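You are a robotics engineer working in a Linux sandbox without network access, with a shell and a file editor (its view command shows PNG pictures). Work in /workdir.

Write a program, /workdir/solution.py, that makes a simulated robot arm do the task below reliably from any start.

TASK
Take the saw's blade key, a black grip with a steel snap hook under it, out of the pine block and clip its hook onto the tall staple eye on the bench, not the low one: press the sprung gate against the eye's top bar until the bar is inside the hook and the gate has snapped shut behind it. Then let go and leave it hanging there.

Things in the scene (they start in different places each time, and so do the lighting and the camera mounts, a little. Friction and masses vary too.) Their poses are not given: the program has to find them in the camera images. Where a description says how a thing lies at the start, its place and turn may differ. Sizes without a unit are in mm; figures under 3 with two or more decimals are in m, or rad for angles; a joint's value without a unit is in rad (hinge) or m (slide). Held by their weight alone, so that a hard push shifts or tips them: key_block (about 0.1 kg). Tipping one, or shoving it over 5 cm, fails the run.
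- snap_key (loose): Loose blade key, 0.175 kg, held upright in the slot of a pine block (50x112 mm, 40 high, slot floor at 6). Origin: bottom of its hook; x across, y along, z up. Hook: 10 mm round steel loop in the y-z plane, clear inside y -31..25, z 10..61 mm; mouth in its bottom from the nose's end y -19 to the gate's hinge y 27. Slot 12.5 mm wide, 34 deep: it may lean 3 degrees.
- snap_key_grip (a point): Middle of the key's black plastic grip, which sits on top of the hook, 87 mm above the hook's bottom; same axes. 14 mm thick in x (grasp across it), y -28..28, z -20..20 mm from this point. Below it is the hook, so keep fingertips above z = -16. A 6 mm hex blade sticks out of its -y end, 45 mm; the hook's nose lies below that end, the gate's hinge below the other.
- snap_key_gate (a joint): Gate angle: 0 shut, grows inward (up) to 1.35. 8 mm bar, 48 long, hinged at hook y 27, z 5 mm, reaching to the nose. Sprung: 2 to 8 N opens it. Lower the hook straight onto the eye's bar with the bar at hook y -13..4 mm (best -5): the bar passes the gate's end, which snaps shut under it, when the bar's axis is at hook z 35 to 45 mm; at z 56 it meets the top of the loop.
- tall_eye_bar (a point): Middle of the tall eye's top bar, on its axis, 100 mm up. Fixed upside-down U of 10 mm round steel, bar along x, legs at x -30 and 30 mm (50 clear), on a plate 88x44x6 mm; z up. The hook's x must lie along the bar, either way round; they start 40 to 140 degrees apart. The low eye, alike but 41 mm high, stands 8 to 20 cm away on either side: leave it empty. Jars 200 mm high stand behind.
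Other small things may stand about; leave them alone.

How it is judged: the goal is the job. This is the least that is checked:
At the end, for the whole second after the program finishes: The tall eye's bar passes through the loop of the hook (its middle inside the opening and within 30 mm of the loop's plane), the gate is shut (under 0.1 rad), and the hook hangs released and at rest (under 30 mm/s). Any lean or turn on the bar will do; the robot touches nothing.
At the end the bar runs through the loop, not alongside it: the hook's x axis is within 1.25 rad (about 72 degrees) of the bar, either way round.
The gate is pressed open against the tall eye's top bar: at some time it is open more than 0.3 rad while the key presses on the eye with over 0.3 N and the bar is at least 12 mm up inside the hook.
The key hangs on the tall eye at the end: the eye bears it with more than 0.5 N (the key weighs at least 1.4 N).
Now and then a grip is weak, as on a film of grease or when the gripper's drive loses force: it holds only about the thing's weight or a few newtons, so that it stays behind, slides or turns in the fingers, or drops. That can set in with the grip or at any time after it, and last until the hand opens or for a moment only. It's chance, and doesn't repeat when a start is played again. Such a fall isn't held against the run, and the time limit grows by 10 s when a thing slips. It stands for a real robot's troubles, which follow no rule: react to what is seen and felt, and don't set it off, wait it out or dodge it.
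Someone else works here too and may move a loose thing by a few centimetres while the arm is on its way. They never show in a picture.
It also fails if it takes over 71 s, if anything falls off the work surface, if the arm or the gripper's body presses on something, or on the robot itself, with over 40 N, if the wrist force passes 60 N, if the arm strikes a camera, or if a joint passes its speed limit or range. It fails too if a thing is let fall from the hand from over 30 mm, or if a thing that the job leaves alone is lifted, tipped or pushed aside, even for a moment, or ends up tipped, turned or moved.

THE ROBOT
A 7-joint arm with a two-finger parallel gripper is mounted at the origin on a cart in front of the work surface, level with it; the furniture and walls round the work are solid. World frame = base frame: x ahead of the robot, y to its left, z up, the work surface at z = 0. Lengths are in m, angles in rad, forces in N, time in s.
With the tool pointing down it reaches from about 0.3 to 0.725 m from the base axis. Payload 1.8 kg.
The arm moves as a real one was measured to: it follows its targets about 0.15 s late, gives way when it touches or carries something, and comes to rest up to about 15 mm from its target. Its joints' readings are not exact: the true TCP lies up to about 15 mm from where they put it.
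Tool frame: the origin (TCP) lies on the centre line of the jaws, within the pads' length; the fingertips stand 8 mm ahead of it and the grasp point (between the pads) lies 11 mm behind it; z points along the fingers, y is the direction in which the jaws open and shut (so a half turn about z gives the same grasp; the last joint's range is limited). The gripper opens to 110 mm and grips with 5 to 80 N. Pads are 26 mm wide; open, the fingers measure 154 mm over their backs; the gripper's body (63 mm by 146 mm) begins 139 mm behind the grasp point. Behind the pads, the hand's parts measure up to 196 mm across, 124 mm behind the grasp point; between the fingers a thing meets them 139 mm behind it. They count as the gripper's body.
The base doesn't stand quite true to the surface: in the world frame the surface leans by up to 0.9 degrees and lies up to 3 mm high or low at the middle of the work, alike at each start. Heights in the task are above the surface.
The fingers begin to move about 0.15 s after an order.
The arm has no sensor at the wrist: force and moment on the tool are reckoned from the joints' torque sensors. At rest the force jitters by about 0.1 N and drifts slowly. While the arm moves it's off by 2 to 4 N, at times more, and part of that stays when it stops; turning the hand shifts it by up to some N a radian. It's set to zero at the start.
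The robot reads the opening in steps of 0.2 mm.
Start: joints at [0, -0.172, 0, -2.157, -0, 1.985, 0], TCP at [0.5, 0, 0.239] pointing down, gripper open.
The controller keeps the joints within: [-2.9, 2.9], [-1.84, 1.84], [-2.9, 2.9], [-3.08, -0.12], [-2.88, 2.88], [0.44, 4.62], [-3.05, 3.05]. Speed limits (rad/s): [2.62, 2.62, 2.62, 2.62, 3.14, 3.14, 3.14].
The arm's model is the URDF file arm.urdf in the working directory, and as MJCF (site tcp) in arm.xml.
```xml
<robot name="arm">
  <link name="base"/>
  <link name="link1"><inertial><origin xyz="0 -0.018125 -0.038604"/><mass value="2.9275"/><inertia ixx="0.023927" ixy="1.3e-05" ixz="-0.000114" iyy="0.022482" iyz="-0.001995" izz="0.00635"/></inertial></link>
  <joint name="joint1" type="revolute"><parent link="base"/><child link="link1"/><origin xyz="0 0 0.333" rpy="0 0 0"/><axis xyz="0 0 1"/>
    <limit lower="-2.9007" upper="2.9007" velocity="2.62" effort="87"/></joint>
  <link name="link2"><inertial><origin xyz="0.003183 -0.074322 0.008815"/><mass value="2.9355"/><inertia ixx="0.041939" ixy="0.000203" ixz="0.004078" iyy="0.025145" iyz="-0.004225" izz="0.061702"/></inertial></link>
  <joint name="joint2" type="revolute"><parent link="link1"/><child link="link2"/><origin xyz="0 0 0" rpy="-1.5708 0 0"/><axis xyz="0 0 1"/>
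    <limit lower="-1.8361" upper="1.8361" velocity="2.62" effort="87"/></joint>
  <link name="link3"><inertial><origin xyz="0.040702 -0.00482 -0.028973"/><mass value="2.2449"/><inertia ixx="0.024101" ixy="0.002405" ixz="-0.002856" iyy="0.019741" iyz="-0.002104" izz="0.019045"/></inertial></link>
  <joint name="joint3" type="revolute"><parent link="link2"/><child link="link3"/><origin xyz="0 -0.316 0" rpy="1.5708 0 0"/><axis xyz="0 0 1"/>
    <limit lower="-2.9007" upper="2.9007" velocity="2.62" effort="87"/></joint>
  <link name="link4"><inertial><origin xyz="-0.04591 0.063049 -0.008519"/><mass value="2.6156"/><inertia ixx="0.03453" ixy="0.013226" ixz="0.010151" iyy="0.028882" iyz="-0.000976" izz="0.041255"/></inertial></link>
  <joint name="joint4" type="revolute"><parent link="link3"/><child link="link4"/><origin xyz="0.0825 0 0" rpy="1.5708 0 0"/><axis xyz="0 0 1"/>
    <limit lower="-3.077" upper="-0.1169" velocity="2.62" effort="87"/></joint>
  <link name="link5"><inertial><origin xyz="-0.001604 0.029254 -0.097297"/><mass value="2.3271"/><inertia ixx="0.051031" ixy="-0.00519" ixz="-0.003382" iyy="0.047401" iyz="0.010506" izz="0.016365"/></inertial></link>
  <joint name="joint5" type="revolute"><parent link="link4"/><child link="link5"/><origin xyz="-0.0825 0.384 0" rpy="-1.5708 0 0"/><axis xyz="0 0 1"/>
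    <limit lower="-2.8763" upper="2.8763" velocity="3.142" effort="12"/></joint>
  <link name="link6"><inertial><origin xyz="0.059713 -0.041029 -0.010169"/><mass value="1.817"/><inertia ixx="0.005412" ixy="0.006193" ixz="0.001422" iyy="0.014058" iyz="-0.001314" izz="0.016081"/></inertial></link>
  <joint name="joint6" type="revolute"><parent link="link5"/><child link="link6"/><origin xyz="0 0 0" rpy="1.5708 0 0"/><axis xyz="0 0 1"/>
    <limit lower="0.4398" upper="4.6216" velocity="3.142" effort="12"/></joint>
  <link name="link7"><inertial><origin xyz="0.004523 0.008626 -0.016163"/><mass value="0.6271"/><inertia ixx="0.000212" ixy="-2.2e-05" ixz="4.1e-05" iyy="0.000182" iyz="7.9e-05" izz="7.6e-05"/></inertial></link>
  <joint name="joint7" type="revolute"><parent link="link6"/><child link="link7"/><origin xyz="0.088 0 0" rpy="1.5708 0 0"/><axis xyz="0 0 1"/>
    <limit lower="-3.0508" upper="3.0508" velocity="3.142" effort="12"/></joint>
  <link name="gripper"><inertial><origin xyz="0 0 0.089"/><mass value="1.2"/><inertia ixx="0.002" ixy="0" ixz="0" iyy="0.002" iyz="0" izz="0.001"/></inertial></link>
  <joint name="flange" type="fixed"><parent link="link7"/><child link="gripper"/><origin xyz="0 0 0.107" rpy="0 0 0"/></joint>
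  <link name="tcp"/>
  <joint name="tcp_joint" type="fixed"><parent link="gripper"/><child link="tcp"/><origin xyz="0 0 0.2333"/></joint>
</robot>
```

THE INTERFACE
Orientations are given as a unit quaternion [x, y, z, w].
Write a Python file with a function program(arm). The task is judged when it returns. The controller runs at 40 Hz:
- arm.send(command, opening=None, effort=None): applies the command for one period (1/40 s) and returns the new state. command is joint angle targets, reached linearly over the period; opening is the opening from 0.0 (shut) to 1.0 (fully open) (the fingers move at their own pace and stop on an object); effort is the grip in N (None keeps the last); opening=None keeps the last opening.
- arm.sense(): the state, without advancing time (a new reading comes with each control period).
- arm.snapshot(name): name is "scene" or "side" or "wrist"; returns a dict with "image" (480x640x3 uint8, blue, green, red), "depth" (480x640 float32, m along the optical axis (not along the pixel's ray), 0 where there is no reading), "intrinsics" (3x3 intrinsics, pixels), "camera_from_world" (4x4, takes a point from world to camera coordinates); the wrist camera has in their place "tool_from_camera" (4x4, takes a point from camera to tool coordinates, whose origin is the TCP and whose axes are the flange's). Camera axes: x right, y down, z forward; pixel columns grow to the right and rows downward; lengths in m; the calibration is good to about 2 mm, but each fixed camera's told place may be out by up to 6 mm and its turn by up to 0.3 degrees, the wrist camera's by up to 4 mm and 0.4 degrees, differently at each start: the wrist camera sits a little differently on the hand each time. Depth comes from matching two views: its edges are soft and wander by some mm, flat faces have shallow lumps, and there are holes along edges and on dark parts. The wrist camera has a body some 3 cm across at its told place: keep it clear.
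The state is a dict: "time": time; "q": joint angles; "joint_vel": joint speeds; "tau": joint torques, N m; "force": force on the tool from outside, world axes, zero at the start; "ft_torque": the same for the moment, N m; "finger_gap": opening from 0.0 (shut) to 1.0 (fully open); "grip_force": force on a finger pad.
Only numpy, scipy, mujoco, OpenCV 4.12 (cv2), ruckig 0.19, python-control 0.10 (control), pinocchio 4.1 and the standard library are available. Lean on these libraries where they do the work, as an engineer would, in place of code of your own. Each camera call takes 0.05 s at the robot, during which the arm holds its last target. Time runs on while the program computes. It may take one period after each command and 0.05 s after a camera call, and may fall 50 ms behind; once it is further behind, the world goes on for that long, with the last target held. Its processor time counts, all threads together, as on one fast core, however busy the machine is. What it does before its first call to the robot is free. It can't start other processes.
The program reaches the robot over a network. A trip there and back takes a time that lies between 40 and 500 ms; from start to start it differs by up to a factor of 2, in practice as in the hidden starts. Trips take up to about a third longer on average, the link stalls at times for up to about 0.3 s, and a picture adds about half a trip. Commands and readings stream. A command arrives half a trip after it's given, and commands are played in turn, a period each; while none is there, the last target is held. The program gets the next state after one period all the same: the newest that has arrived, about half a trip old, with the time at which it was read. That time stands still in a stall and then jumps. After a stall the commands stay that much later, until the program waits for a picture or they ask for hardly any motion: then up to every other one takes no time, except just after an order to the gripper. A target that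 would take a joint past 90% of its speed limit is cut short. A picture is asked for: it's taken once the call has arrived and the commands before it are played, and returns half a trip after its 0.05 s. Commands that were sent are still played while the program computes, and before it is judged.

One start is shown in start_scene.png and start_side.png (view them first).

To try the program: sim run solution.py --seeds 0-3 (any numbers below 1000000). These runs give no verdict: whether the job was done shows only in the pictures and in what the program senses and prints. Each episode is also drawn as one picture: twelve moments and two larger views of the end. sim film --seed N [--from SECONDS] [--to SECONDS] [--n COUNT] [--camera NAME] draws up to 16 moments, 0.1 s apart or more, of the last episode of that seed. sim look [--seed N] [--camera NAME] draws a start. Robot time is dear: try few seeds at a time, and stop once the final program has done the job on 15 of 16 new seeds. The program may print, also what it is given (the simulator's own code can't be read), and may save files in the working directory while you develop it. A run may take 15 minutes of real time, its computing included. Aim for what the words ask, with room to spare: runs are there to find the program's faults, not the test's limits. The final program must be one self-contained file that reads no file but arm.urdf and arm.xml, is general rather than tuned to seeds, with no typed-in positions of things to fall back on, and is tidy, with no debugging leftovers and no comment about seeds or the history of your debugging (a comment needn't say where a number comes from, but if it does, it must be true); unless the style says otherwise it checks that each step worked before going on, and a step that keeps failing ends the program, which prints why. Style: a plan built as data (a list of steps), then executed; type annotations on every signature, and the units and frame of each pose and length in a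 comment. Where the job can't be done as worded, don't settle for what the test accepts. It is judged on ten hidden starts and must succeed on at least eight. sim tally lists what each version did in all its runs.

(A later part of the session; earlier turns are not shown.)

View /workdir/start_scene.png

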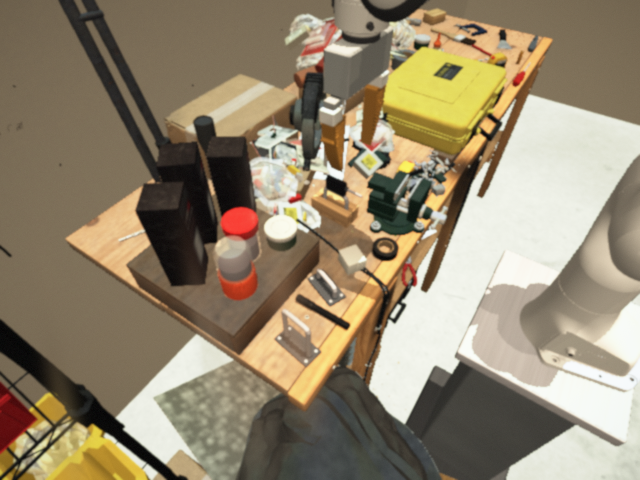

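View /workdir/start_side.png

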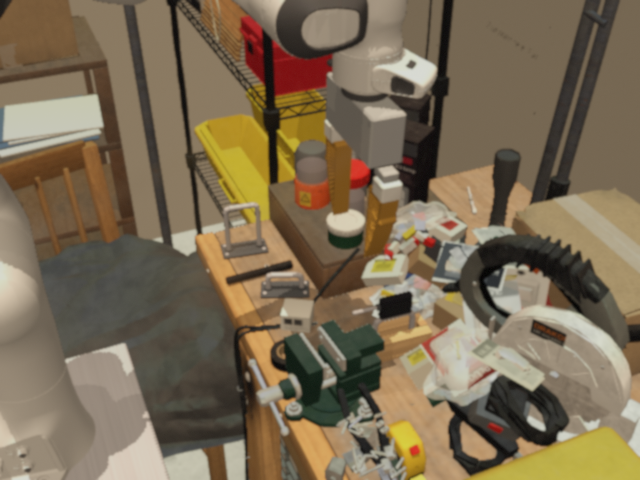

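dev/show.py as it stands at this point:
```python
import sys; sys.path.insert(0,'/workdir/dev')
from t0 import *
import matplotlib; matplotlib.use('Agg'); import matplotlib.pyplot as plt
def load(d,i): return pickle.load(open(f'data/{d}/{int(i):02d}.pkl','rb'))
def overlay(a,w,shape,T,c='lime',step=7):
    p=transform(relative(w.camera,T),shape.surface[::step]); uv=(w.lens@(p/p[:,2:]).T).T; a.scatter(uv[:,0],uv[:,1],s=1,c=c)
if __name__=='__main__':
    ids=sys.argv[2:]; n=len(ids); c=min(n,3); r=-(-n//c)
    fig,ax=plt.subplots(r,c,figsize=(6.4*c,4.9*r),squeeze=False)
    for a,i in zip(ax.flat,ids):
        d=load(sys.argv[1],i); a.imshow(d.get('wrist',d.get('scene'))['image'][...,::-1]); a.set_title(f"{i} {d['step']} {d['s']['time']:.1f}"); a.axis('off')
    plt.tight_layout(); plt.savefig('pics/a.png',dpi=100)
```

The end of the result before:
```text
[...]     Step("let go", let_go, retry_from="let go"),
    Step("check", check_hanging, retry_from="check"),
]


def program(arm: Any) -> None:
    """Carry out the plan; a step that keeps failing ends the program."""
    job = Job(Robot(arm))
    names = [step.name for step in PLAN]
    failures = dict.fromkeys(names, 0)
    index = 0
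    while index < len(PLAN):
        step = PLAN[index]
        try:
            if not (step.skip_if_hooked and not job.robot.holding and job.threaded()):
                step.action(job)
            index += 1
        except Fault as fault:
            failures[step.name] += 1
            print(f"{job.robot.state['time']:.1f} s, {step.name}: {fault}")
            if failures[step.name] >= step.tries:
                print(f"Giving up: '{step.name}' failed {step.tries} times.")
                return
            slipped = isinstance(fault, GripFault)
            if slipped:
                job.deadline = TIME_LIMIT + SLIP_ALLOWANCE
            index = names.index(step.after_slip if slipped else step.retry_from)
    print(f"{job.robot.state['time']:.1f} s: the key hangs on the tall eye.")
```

```bash
cd /workdir; cat > dev/t9.py <<'E'
from show import *
for D in sorted(glob.glob('data/*/log.pkl')):
    D=D.split('/')[1]; log=pickle.load(open(f'data/{D}/log.pkl','rb')); d=load(D,3)
    if 'scene' not in d: continue
    s=view(d,'scene'); cam=s.camera[:3,3]; S=np.array([m.skeleton(l[2]['q']) for l in log[::4]])
    dc=np.linalg.norm(S-cam,axis=2).min(); ds=np.linalg.norm(S[:,40:,None]-S[:,None,:24],axis=3).min()
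    R=s.ridges(.105,.025); sc=sorted(np.subtract(*s.evidence(EYE,EYE.fit(s.points,s.level(x,y,.1,w),ON_BENCH))) for x,y,w in R)
    L=loader(D); w=L(2); k=w.standing_key(); b=L(4); e=b.locate(EYE,[b.level(x,y,.1,w_) for x,y,w_ in b.ridges(.105,.012)],ON_BENCH,5)
    i=5
    while load(D,i)['step']!='grasp': i+=1
    k2=L(i).standing_key()
    print(D,'cam %.2f self %.2f'%(dc,ds),'eye',np.array(sc[-2:]),np.array(b.evidence(EYE,e)) if e is not None else None,'key',np.array(w.evidence(KEY,k)),'moved',(k2-k)[:3,3]*1e3)
E
python dev/t9.py; sed -n 292,640p solution.py
```

```text
import 1.9128811359405518
d1_1291 cam 0.37 self 0.43 eye [ 0.5 21.3] [28.7  0. ] key [8.  0.6] moved [-0.8  0.1 -1.2]
l1_2323 cam 0.39 self 0.31 eye [ 0.3 25.5] [29.1  0.3] key [8.1 0.3] moved [ 0.   0.7 -0.8]
l1_2428 cam 0.31 self 0.33 eye [ 1.  25.6] [28.6  0.2] key [7.9 0.6] moved [-0.2  0.2 -0.9]
l2_2327 cam 0.51 self 0.40 eye [ 3.1 28.6] [28.1  0.1] key [8.2 0.4] moved [-0.4 -1.  -0.9]
n1_1494 cam 0.42 self 0.27 eye [ 6.4 25.4] [29.4  0.1] key [8.3 0.2] moved [-2.7  7.3 -0.5]
n1_1496 cam 0.48 self 0.37 eye [ 0.5 21.6] [28.8  0. ] key [7.8 1.1] moved [-0.2 -0.8 -1.5]
n1_1497 cam 0.35 self 0.43 eye [ 1.5 26.4] [29.2  0.1] key [7.8 0.7] moved [-0.1  1.5 -0.9]
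n1_1499 cam 0.35 self 0.43 eye [ 3.5 22.9] [28.5  0. ] key [7.8 0.8] moved [-1.1 -1.3 -1.1]
n2_1666 cam 0.51 self 0.36 eye [ 3.7 27. ] [27.9  0.1] key [7.9 0.7] moved [-1.3 -1.1 -0.9]
n2_1667 cam 0.39 self 0.41 eye [ 0.1 23.3] [29.5  0.4] key [8.  0.6] moved [-0.3  2.  -0.6]
n2_1669 cam 0.40 self 0.42 eye [ 0.3 24.6] [29.4  0.2] key [8.4 0.3] moved [-0.6  0.9 -0.5]
n2_1670 cam 0.45 self 0.41 eye [ 0.1 21.9] [29.2  0.1] key [8.9 0.1] moved [0.3 1.9 0.2]
s1_1801 cam 0.52 self 0.25 eye [ 2.1 25.9] [27.1  0. ] key [7.8 1. ] moved [ 0.3 -0.9 -1. ]
s2_1795 cam 0.52 self 0.38 eye [ 1.4 26.3] [29.2  0.1] key [8.2 0.5] moved [ 0.  -1.  -1.3]
s3_1800 cam 0.42 self 0.27 eye [ 0.7 21.4] [28.7  0. ] key [7.5 1. ] moved [-0.1 -1.6 -1.5]
s4_1805 cam 0.51 self 0.41 eye [ 0.4 23.3] [28.3  0.3] key [8.1 0.8] moved [-0.  -0.9 -1. ]
s5_2011 cam 0.37 self 0.24 eye [ 0.3 25.5] [29.1  0.1] key [8.1 0.3] moved [ 0.3  0.8 -0.8]
s5_2173 cam 0.37 self 0.44 eye [ 1.1 24.1] [29.1  0.2] key [8.3 0.3] moved [-0.3  0.3 -0.9]
s6_2007 cam 0.41 self 0.43 eye [ 3.5 22.9] [28.6  0.2] key [7.8 0.8] moved [-1.  -1.6 -1.2]
s6_2166 cam 0.41 self 0.42 eye [ 2.9 25. ] [29.7  0.3] key [7.6 1.1] moved [ 0.1  1.3 -0.7]
s7_2003 cam 0.44 self 0.28 eye [-0.1 23. ] [28.8  0. ] key [8.  0.6] moved [-0.4 -0.5 -1.2]
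s7_2169 cam 0.50 self 0.36 eye [ 3.1 28.6] [27.6  0.1] key [8.2 0.4] moved [-0.8 -1.1 -0.8]
    def ridges(self, height: float, below: float) -> list[tuple[float, float, float]]:
        """World x, y (m) and heading (rad) of thin crests at a height (m) or a little below (m)."""
        cell = 0.003    # m
        radius = np.hypot(self.points[:, 0], self.points[:, 1])
        points = self.points[(radius > REACH[0]) & (radius < REACH[1]) & (self.points[:, 0] > 0)]
        heights = self.height(points)
        points, heights = points[heights < 0.22], heights[heights < 0.22]
        cells = tuple(((points[:, :2] + (0, REACH[1])) / cell).astype(int).T)
        relief = np.zeros((int(REACH[1] / cell) + 1, int(2 * REACH[1] / cell) + 1))
        np.maximum.at(relief, cells, heights)
        relief = ndimage.grey_closing(relief, 3)
        crests = ((ndimage.white_tophat(relief, 9) > 0.03)
                  & (relief > height - below) & (relief < height + 0.01))
        labels, count = ndimage.label(crests, np.ones((3, 3)))
        found = []
        for label in range(1, count + 1):
            spots = (np.argwhere(labels == label) + 0.5) * cell - (0, REACH[1])
            middle = spots.mean(0)
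            axes = np.linalg.svd(spots - middle)[2]
            length, width = np.ptp((spots - middle) @ axes.T, axis=0)
            if 0.035 < length < 0.11 and width < 0.025:
                found.append((*middle, float(np.arctan2(axes[0, 1], axes[0, 0]))))
        return found

    def standing_key(self, hints: Sequence[Array] = ()) -> Array | None:
        """World pose of the key if it stands in its block; hints are world poses to try as well."""
        guesses = [self.level(x, y, SLOT_FLOOR, yaw + side * np.pi / 2)
                   for x, y, yaw in self.ridges(SLOT_FLOOR + GRIP_TOP, 0.008) for side in (-1, 1)]
        return self.locate(KEY, [*guesses, *hints], IN_SLOT, 4.5)

    def on_bench(self, shape: Shape, last: Array, height: float) -> Array | None:
        """World pose of a body that stands near its last one, its origin at a height (m)."""
        return self.locate(shape, [self.level(*last[:2, 3], height, heading(last))], ON_BENCH, 6.0)

    def fallen_key(self, earlier: Sequence[View]) -> Array | None:
        """World pose of the key, sought among grey and black things where earlier pictures had none."""
        points = thinned(self.points[self.height(self.points) < 0.2], 0.002)
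        colours = self.image[self._project(points)[0]].astype(float)
        points = points[np.ptp(colours, axis=1) < 20 + 0.2 * colours.max(axis=1)]
        new = points[np.any([view.shows_empty(points) for view in earlier], axis=0)]
        known = cKDTree(np.vstack([view.points[::3] for view in earlier]), balanced_tree=False)
        new = new[np.isinf(known.query(new, distance_upper_bound=0.008)[0])]
        if len(new) < 150:
            return None
        tree = cKDTree(new)
        crowds = tree.query_ball_point(new, 0.05, return_length=True)
        for _ in range(4):
            if crowds.max() < 150:
                break
            members = tree.query_ball_point(new[crowds.argmax()], 0.09)
            clump, crowds[members] = new[members], 0
            plane = pose(clump.mean(0))
            plane[:3, :3] = np.linalg.svd(clump - clump.mean(0), full_matrices=False)[2][::-1].T
            plane[:3, 0] *= np.linalg.det(plane[:3, :3])
            starts = [plane @ pose(turn=(0, flip, 0)) @ pose(turn=(spin, 0, 0)) @ pose(-KEY.surface.mean(0))
                      for flip in (0, np.pi) for spin in np.arange(8) * np.pi / 4]
            fits = [KEY.fit(clump[::len(clump) // 200 + 1], start, 4 * ANY_POSE, (0.05, 0.01)) for start in starts]
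            fits.sort(key=lambda at: -KEY.near(at, clump, 0.003).sum())
            key = self.locate(KEY, fits[:4], ANY_POSE, 7.0, clump)
            if (key is not None and KEY.near(key, clump, 0.003).sum() > 150
                    and np.mean(self._project(transform(key, LOOP_OPENING))[1] > 0) > 0.3):
                return key
        return None


# ------------------------------------------------------------------------------------ motion

class Kinematics:
    """The arm's model. Joint angles in rad, tool poses in the world frame."""

    def __init__(self) -> None:
        self.model = mujoco.MjModel.from_xml_path("arm.xml")
        self.data = mujoco.MjData(self.model)

    def tool(self, q: Array) -> Array:
        self.data.qpos[:] = q
        mujoco.mj_kinematics(self.model, self.data)
        site, result = self.data.site("tcp"), np.eye(4)
        result[:3, :3], result[:3, 3] = site.xmat.reshape(3, 3), site.xpos
        return result

    def skeleton(self, q: Array) -> Array:
        """World points (m) along the middle of the links, from the base to the TCP."""
        tcp = self.tool(q)[:3, 3]
        return np.vstack([np.linspace(a, b, 8) for a, b in itertools.pairwise([*self.data.xpos, tcp])])

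    def jacobian(self, q: Array, back: float = 0.0) -> Array:
        """World Jacobian of the point that lies a length (m) behind the TCP."""
        point = transform(self.tool(q), np.array([0, 0, -back]))
        mujoco.mj_comPos(self.model, self.data)
        result = np.zeros((6, 7))
        mujoco.mj_jac(self.model, self.data, result[:3], result[3:], point, self.model.body("gripper").id)
        return result

    def give(self, q: Array, torque: Array) -> Array:
        """Offset of the joint targets (rad) that makes the arm exert a torque (N m)."""
        flange = self.jacobian(q, 0.2333)
        return np.linalg.solve(JOINT_STIFFNESS + flange.T @ HAND_STIFFNESS @ flange, torque)

    def follow(self, goal: Array, q: Array) -> Array | None:
        """Joint angles near q that put the tool at a nearby goal; None if out of range."""
        for _ in range(8):
            error = difference(goal, self.tool(q))
            if np.abs(error).max() < 2e-5:
                return q if np.all((q > JOINT_LOW + 0.03) & (q < JOINT_HIGH - 0.03)) else None
            q = q + np.linalg.pinv(self.jacobian(q)) @ error
        return None

    def solve(self, goal: Array, near: Array) -> Array | None:
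        """Joint angles for any tool pose, elbow up, well within range and closest to near."""
        weights = np.array([1, 1, 1, 0.3, 0.3, 0.3])
        upright = np.diag([0, 0, 0.003, 0, 0.001, 0, 0])
        solutions = []
        for wrist in (-2.2, 0.0, 2.2):
            seed = np.array([np.arctan2(goal[1, 3], goal[0, 3]), 0, 0, -2.2, 0, 2.2, wrist])
            result = least_squares(
                lambda q: np.concatenate([-weights * difference(goal, self.tool(q)), upright @ q]), seed,
                lambda q: np.vstack([weights[:, None] * self.jacobian(q), upright]),
                bounds=(JOINT_LOW + 0.12, JOINT_HIGH - 0.12), max_nfev=30)
            if close(goal, self.tool(result.x), 0.003, 0.02):
                solutions.append(self.follow(goal, result.x))
        return min((q for q in solutions if q is not None),
                   key=lambda q: np.linalg.norm(q - near), default=None)


class Robot:
    """Guarded motion with the joints' friction and sag made up for, and pictures taken at rest."""

    def __init__(self, arm: Any) -> None:
        self.model = Kinematics()
        self.arm = arm
        self.state = arm.sense()
        self.goal = self.state["q"].copy()      # rad, where the joints should be
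        self.sliding = np.zeros(7)              # -1..1, the way each joint last moved
        self.trim = np.zeros(7)                 # rad, learnt offset of the targets
        self.lag = 0.3                          # s from a command to the reading that shows it
        self.camera_shift = np.eye(4)           # tool frame, corrects the wrist camera's told place
        self.holding = False

    @property
    def tool(self) -> Array:
        """World pose of the tool as read."""
        return self.model.tool(self.state["q"])

    @property
    def gap(self) -> float:
        """Opening (m) between the pads."""
        return self.state["finger_gap"] * MAX_GAP

    @property
    def squeezing(self) -> bool:
        """Whether the pads press with nearly the force that was ordered."""
        return bool(self.state["grip_force"] > 0.8 * GRIP_FORCE)

    def _tick(self, gap: float | None = None) -> None:
        """One control period; a gap (m) is an order to the fingers."""
        give = self.model.give(self.goal, JOINT_SAG + JOINT_FRICTION * self.sliding)
        target = np.clip(self.goal + self.trim + give, JOINT_LOW, JOINT_HIGH)
        self.state = self.arm.send(target, None if gap is None else gap / MAX_GAP,
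                                   None if gap is None else GRIP_FORCE)

    def _slide(self, step: Array, share: float) -> None:
        """Turn the friction allowance, up to a share of it, the way of a joint step (rad)."""
        bound = np.maximum(share, self.sliding * np.sign(step))
        turned = self.sliding + np.clip(step / 0.001, -0.4, 0.4)
        self.sliding = np.where(turned * np.sign(step) > bound, bound * np.sign(step), turned)

    def wait(self, duration: float) -> None:
        for _ in range(round(duration / PERIOD)):
            self._tick()

    def rest(self) -> None:
        """Wait until the commands have been played and the readings show the arm standing."""
        self.wait(self.lag)
        earlier = self.state
        for _ in range(round(2.0 / PERIOD)):
            self._tick()
            if self.state["time"] - earlier["time"] > 0.09:
                if close(self.tool, self.model.tool(earlier["q"]), 0.0004, 0.003):
                    return
                earlier = self.state

    def _run(self, path: Callable[[float], Array | None], length: float, speed: float,
             acceleration: float, force_limit: float) -> None:
        """Follow joint angles path(0..1), limits in the length's unit; stop on a push (N) or a drop."""
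        if length < 1e-4:
            return
        request, profile = ruckig.InputParameter(1), ruckig.Trajectory(1)
        request.target_position = [length]
        request.max_velocity, request.max_acceleration = [speed], [acceleration]
        request.max_jerk = [6 * acceleration]
        ruckig.Ruckig(1).calculate(request, profile)
        share = 1.0 if profile.duration > 0.45 else 0.6
        unloaded = push = self.state["force"]
        for time in np.arange(PERIOD, profile.duration + PERIOD, PERIOD):
            q = path(profile.at_time(min(time, profile.duration))[0][0] / length)
            if q is None:
                raise Fault("the move leaves the joints' range")
            self._slide(q - self.goal, share)
            self.goal = q
            self._tick()
            push = 0.7 * push + 0.3 * self.state["force"]
            if np.linalg.norm(push - unloaded) > force_limit:
                self._give_way()
                raise Blocked(f"the hand met more than {force_limit:.0f} N")
            if self.holding and self.gap < 0.005:
                self.rest()
                raise GripFault("the key fell out of the hand")

    def _give_way(self) -> None:
        """Take the target back to where the arm was last read."""
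        for q in np.linspace(self.goal, self.state["q"], 5)[1:]:
            self.goal, self.sliding = q, self.sliding / 2
            self._tick()
        self.rest()

    def swing(self, end: Array) -> None:
        """Move through free space to joint angles (rad)."""
        start = self.goal
        length = np.max(np.abs(end - start) * (1, 1, 1, 1, 0.6, 0.6, 0.4))
        self._run(lambda done: start + done * (end - start), length, 0.55, 1.2, 20.0)

    def line(self, end: Array, speed: float, force_limit: float = 15.0) -> None:
        """Move the tool straight to a world pose at a speed (m/s), stopping at a force (N)."""
        start = self.model.tool(self.goal)
        change = difference(end, start)

        def path(done: float) -> Array | None:
            between = pose(turn=done * change[3:]) @ start
            between[:3, 3] = start[:3, 3] + done * change[:3]
            return self.model.follow(between, self.goal)

        length = max(np.linalg.norm(change[:3]), 0.15 * np.linalg.norm(change[3:]))
        self._run(path, length, speed, 0.4, force_limit)

    def correct(self, end: Array, speed: float, force_limit: float = 15.0) -> None:
        """Shift the goal by what the tool as read lacks of a world pose, and come to rest."""
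        self.line(end @ relative(self.tool, self.model.tool(self.goal)), speed, force_limit)
        self.rest()

    def settle(self, tolerance: float) -> None:
        """Trim the targets until the tool reads within a tolerance (m) of its goal."""
        self.rest()
        for _ in range(3):
            if close(self.tool, self.model.tool(self.goal), tolerance, 10 * tolerance):
                return
            error = np.clip(self.goal - self.state["q"], -0.02, 0.02)
            for _ in range(5):
                self.trim += error / 5
                self._slide(error / 5, 0.5)
                self._tick()
            self.rest()

    def fingers(self, gap: float) -> None:
        """Order an opening (m) without waiting for it."""
        self._tick(gap)

    def await_fingers(self) -> None:
        """Wait until the fingers have stopped."""
        self.wait(self.lag + 0.2)
        for _ in range(20):
            earlier, gap = self.state, self.gap
            self.wait(0.1)
            if self.state["time"] > earlier["time"] and abs(self.gap - gap) < 0.0005:
                return

    def look(self, camera: str = "wrist") -> View:
        """Take a picture; the arm must be at rest."""
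        for _ in range(3):
            before = self.tool
            shot = self.arm.snapshot(camera)
            self._tick()
            if close(before, self.tool, 0.001, 0.005):
                break
            self.rest()
        place = (self.tool @ self.camera_shift @ shot["tool_from_camera"] if camera == "wrist"
                 else np.linalg.inv(shot["camera_from_world"]))
        return View(shot, place, self.tool, self.gap)

    def calibrate(self) -> None:
        """Time the link, and centre the wrist camera's picture between the open fingers."""
        started = self.state["time"]
        shot = self.arm.snapshot("wrist")
        self.lag = float(np.clip(self.arm.sense()["time"] - started, 0.2, 0.6))
        view = View(shot, self.tool @ shot["tool_from_camera"], self.tool, self.gap)
        x, y, z = transform(np.linalg.inv(self.tool), view.with_hand).T
        pads = [y[(np.abs(x) < 0.007) & (z > -0.08) & (z < -0.02) & (np.abs(side * y - self.gap / 2) < 0.01)]
                for side in (-1, 1)]
        if min(map(len, pads)) < 50:
            raise Fault("the wrist camera does not show the fingers")
        self.camera_shift = pose((0, -np.mean([np.median(pad) for pad in pads]), 0))


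# ------------------------------------------------------------------------------------- the job

def first_found(*searches: Callable[[], Array | None]) -> Array | None:
    """The first pose that one of the searches finds."""
    return next((found for search in searches if (found := search()) is not None), None)


@dataclass(frozen=True)
class Grasp:
    """A way to hold the key."""
    key_from_tool: Array
    width: float        # m between the pads when shut on the key
    opening: float      # m between the pads on the way in and out
    freedom: Array      # how the key can shift in this hold


def grip_grasps() -> list[Grasp]:
    """Holds across the plastic grip, best first; the fingertips stay clear of the hook."""
    return [Grasp(pose((0, along, 0.093), (pitch, 0, 0)) @ pointing_down((0, 0, -0.011), yaw),
                  0.014, opening, FLAT_ON_PADS)
            for pitch, along, opening, yaw in itertools.product(
                (0.0, -0.25, 0.25, -0.5, 0.5, -0.8), (HOOK_MIDDLE, -0.014, 0.012), (0.06, 0.04, 0.028),
                (np.pi / 2, -np.pi / 2))]


def hook_grasps() -> list[Grasp]:
    """Holds across the hook's two sides for a fallen key, slanting in from its grip end."""
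    grasps = []
    for depth, opening, slant, along, face, yaw in itertools.product(
            (0.011, 0.005), (0.096, 0.087), (0.6, 0.8, 0.35, 1.0), (0.042, 0.03, 0.05, 0.02), (1, -1), (0, np.pi)):
        # The fingertips' leading corner lies at depth (m) beyond the hook's plane, at key z along (m).
        corner = pose((-face * depth, HOOK_MIDDLE, along), (0, face * (np.pi / 2 - slant), 0))
        tool = corner @ pointing_down((face * PAD_HALF_WIDTH, 0, FINGERTIP), yaw)
        grasps.append(Grasp(tool, 0.076, opening, ANY_POSE))
    return grasps


GRASPS = grip_grasps() + hook_grasps()


@dataclass
class Job:
    """What is known so far. Poses are in the world frame, points in m."""
    robot: Robot
    deadline: float = TIME_LIMIT
    surroundings: Array = field(default_factory=lambda: np.zeros((0, 3)))
    first_views: list[View] = field(default_factory=list)   # taken before the key was touched
    eye_guesses: list[Array] = field(default_factory=list)
    eye: Array | None = None
    key: Array | None = None
    key_in_doubt: bool = False
    block: Array | None = None
    view: View | None = None                # the latest wrist picture
    grasp: Grasp | None = None
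    tool_from_key: Array | None = None      # as last seen in the hand
```

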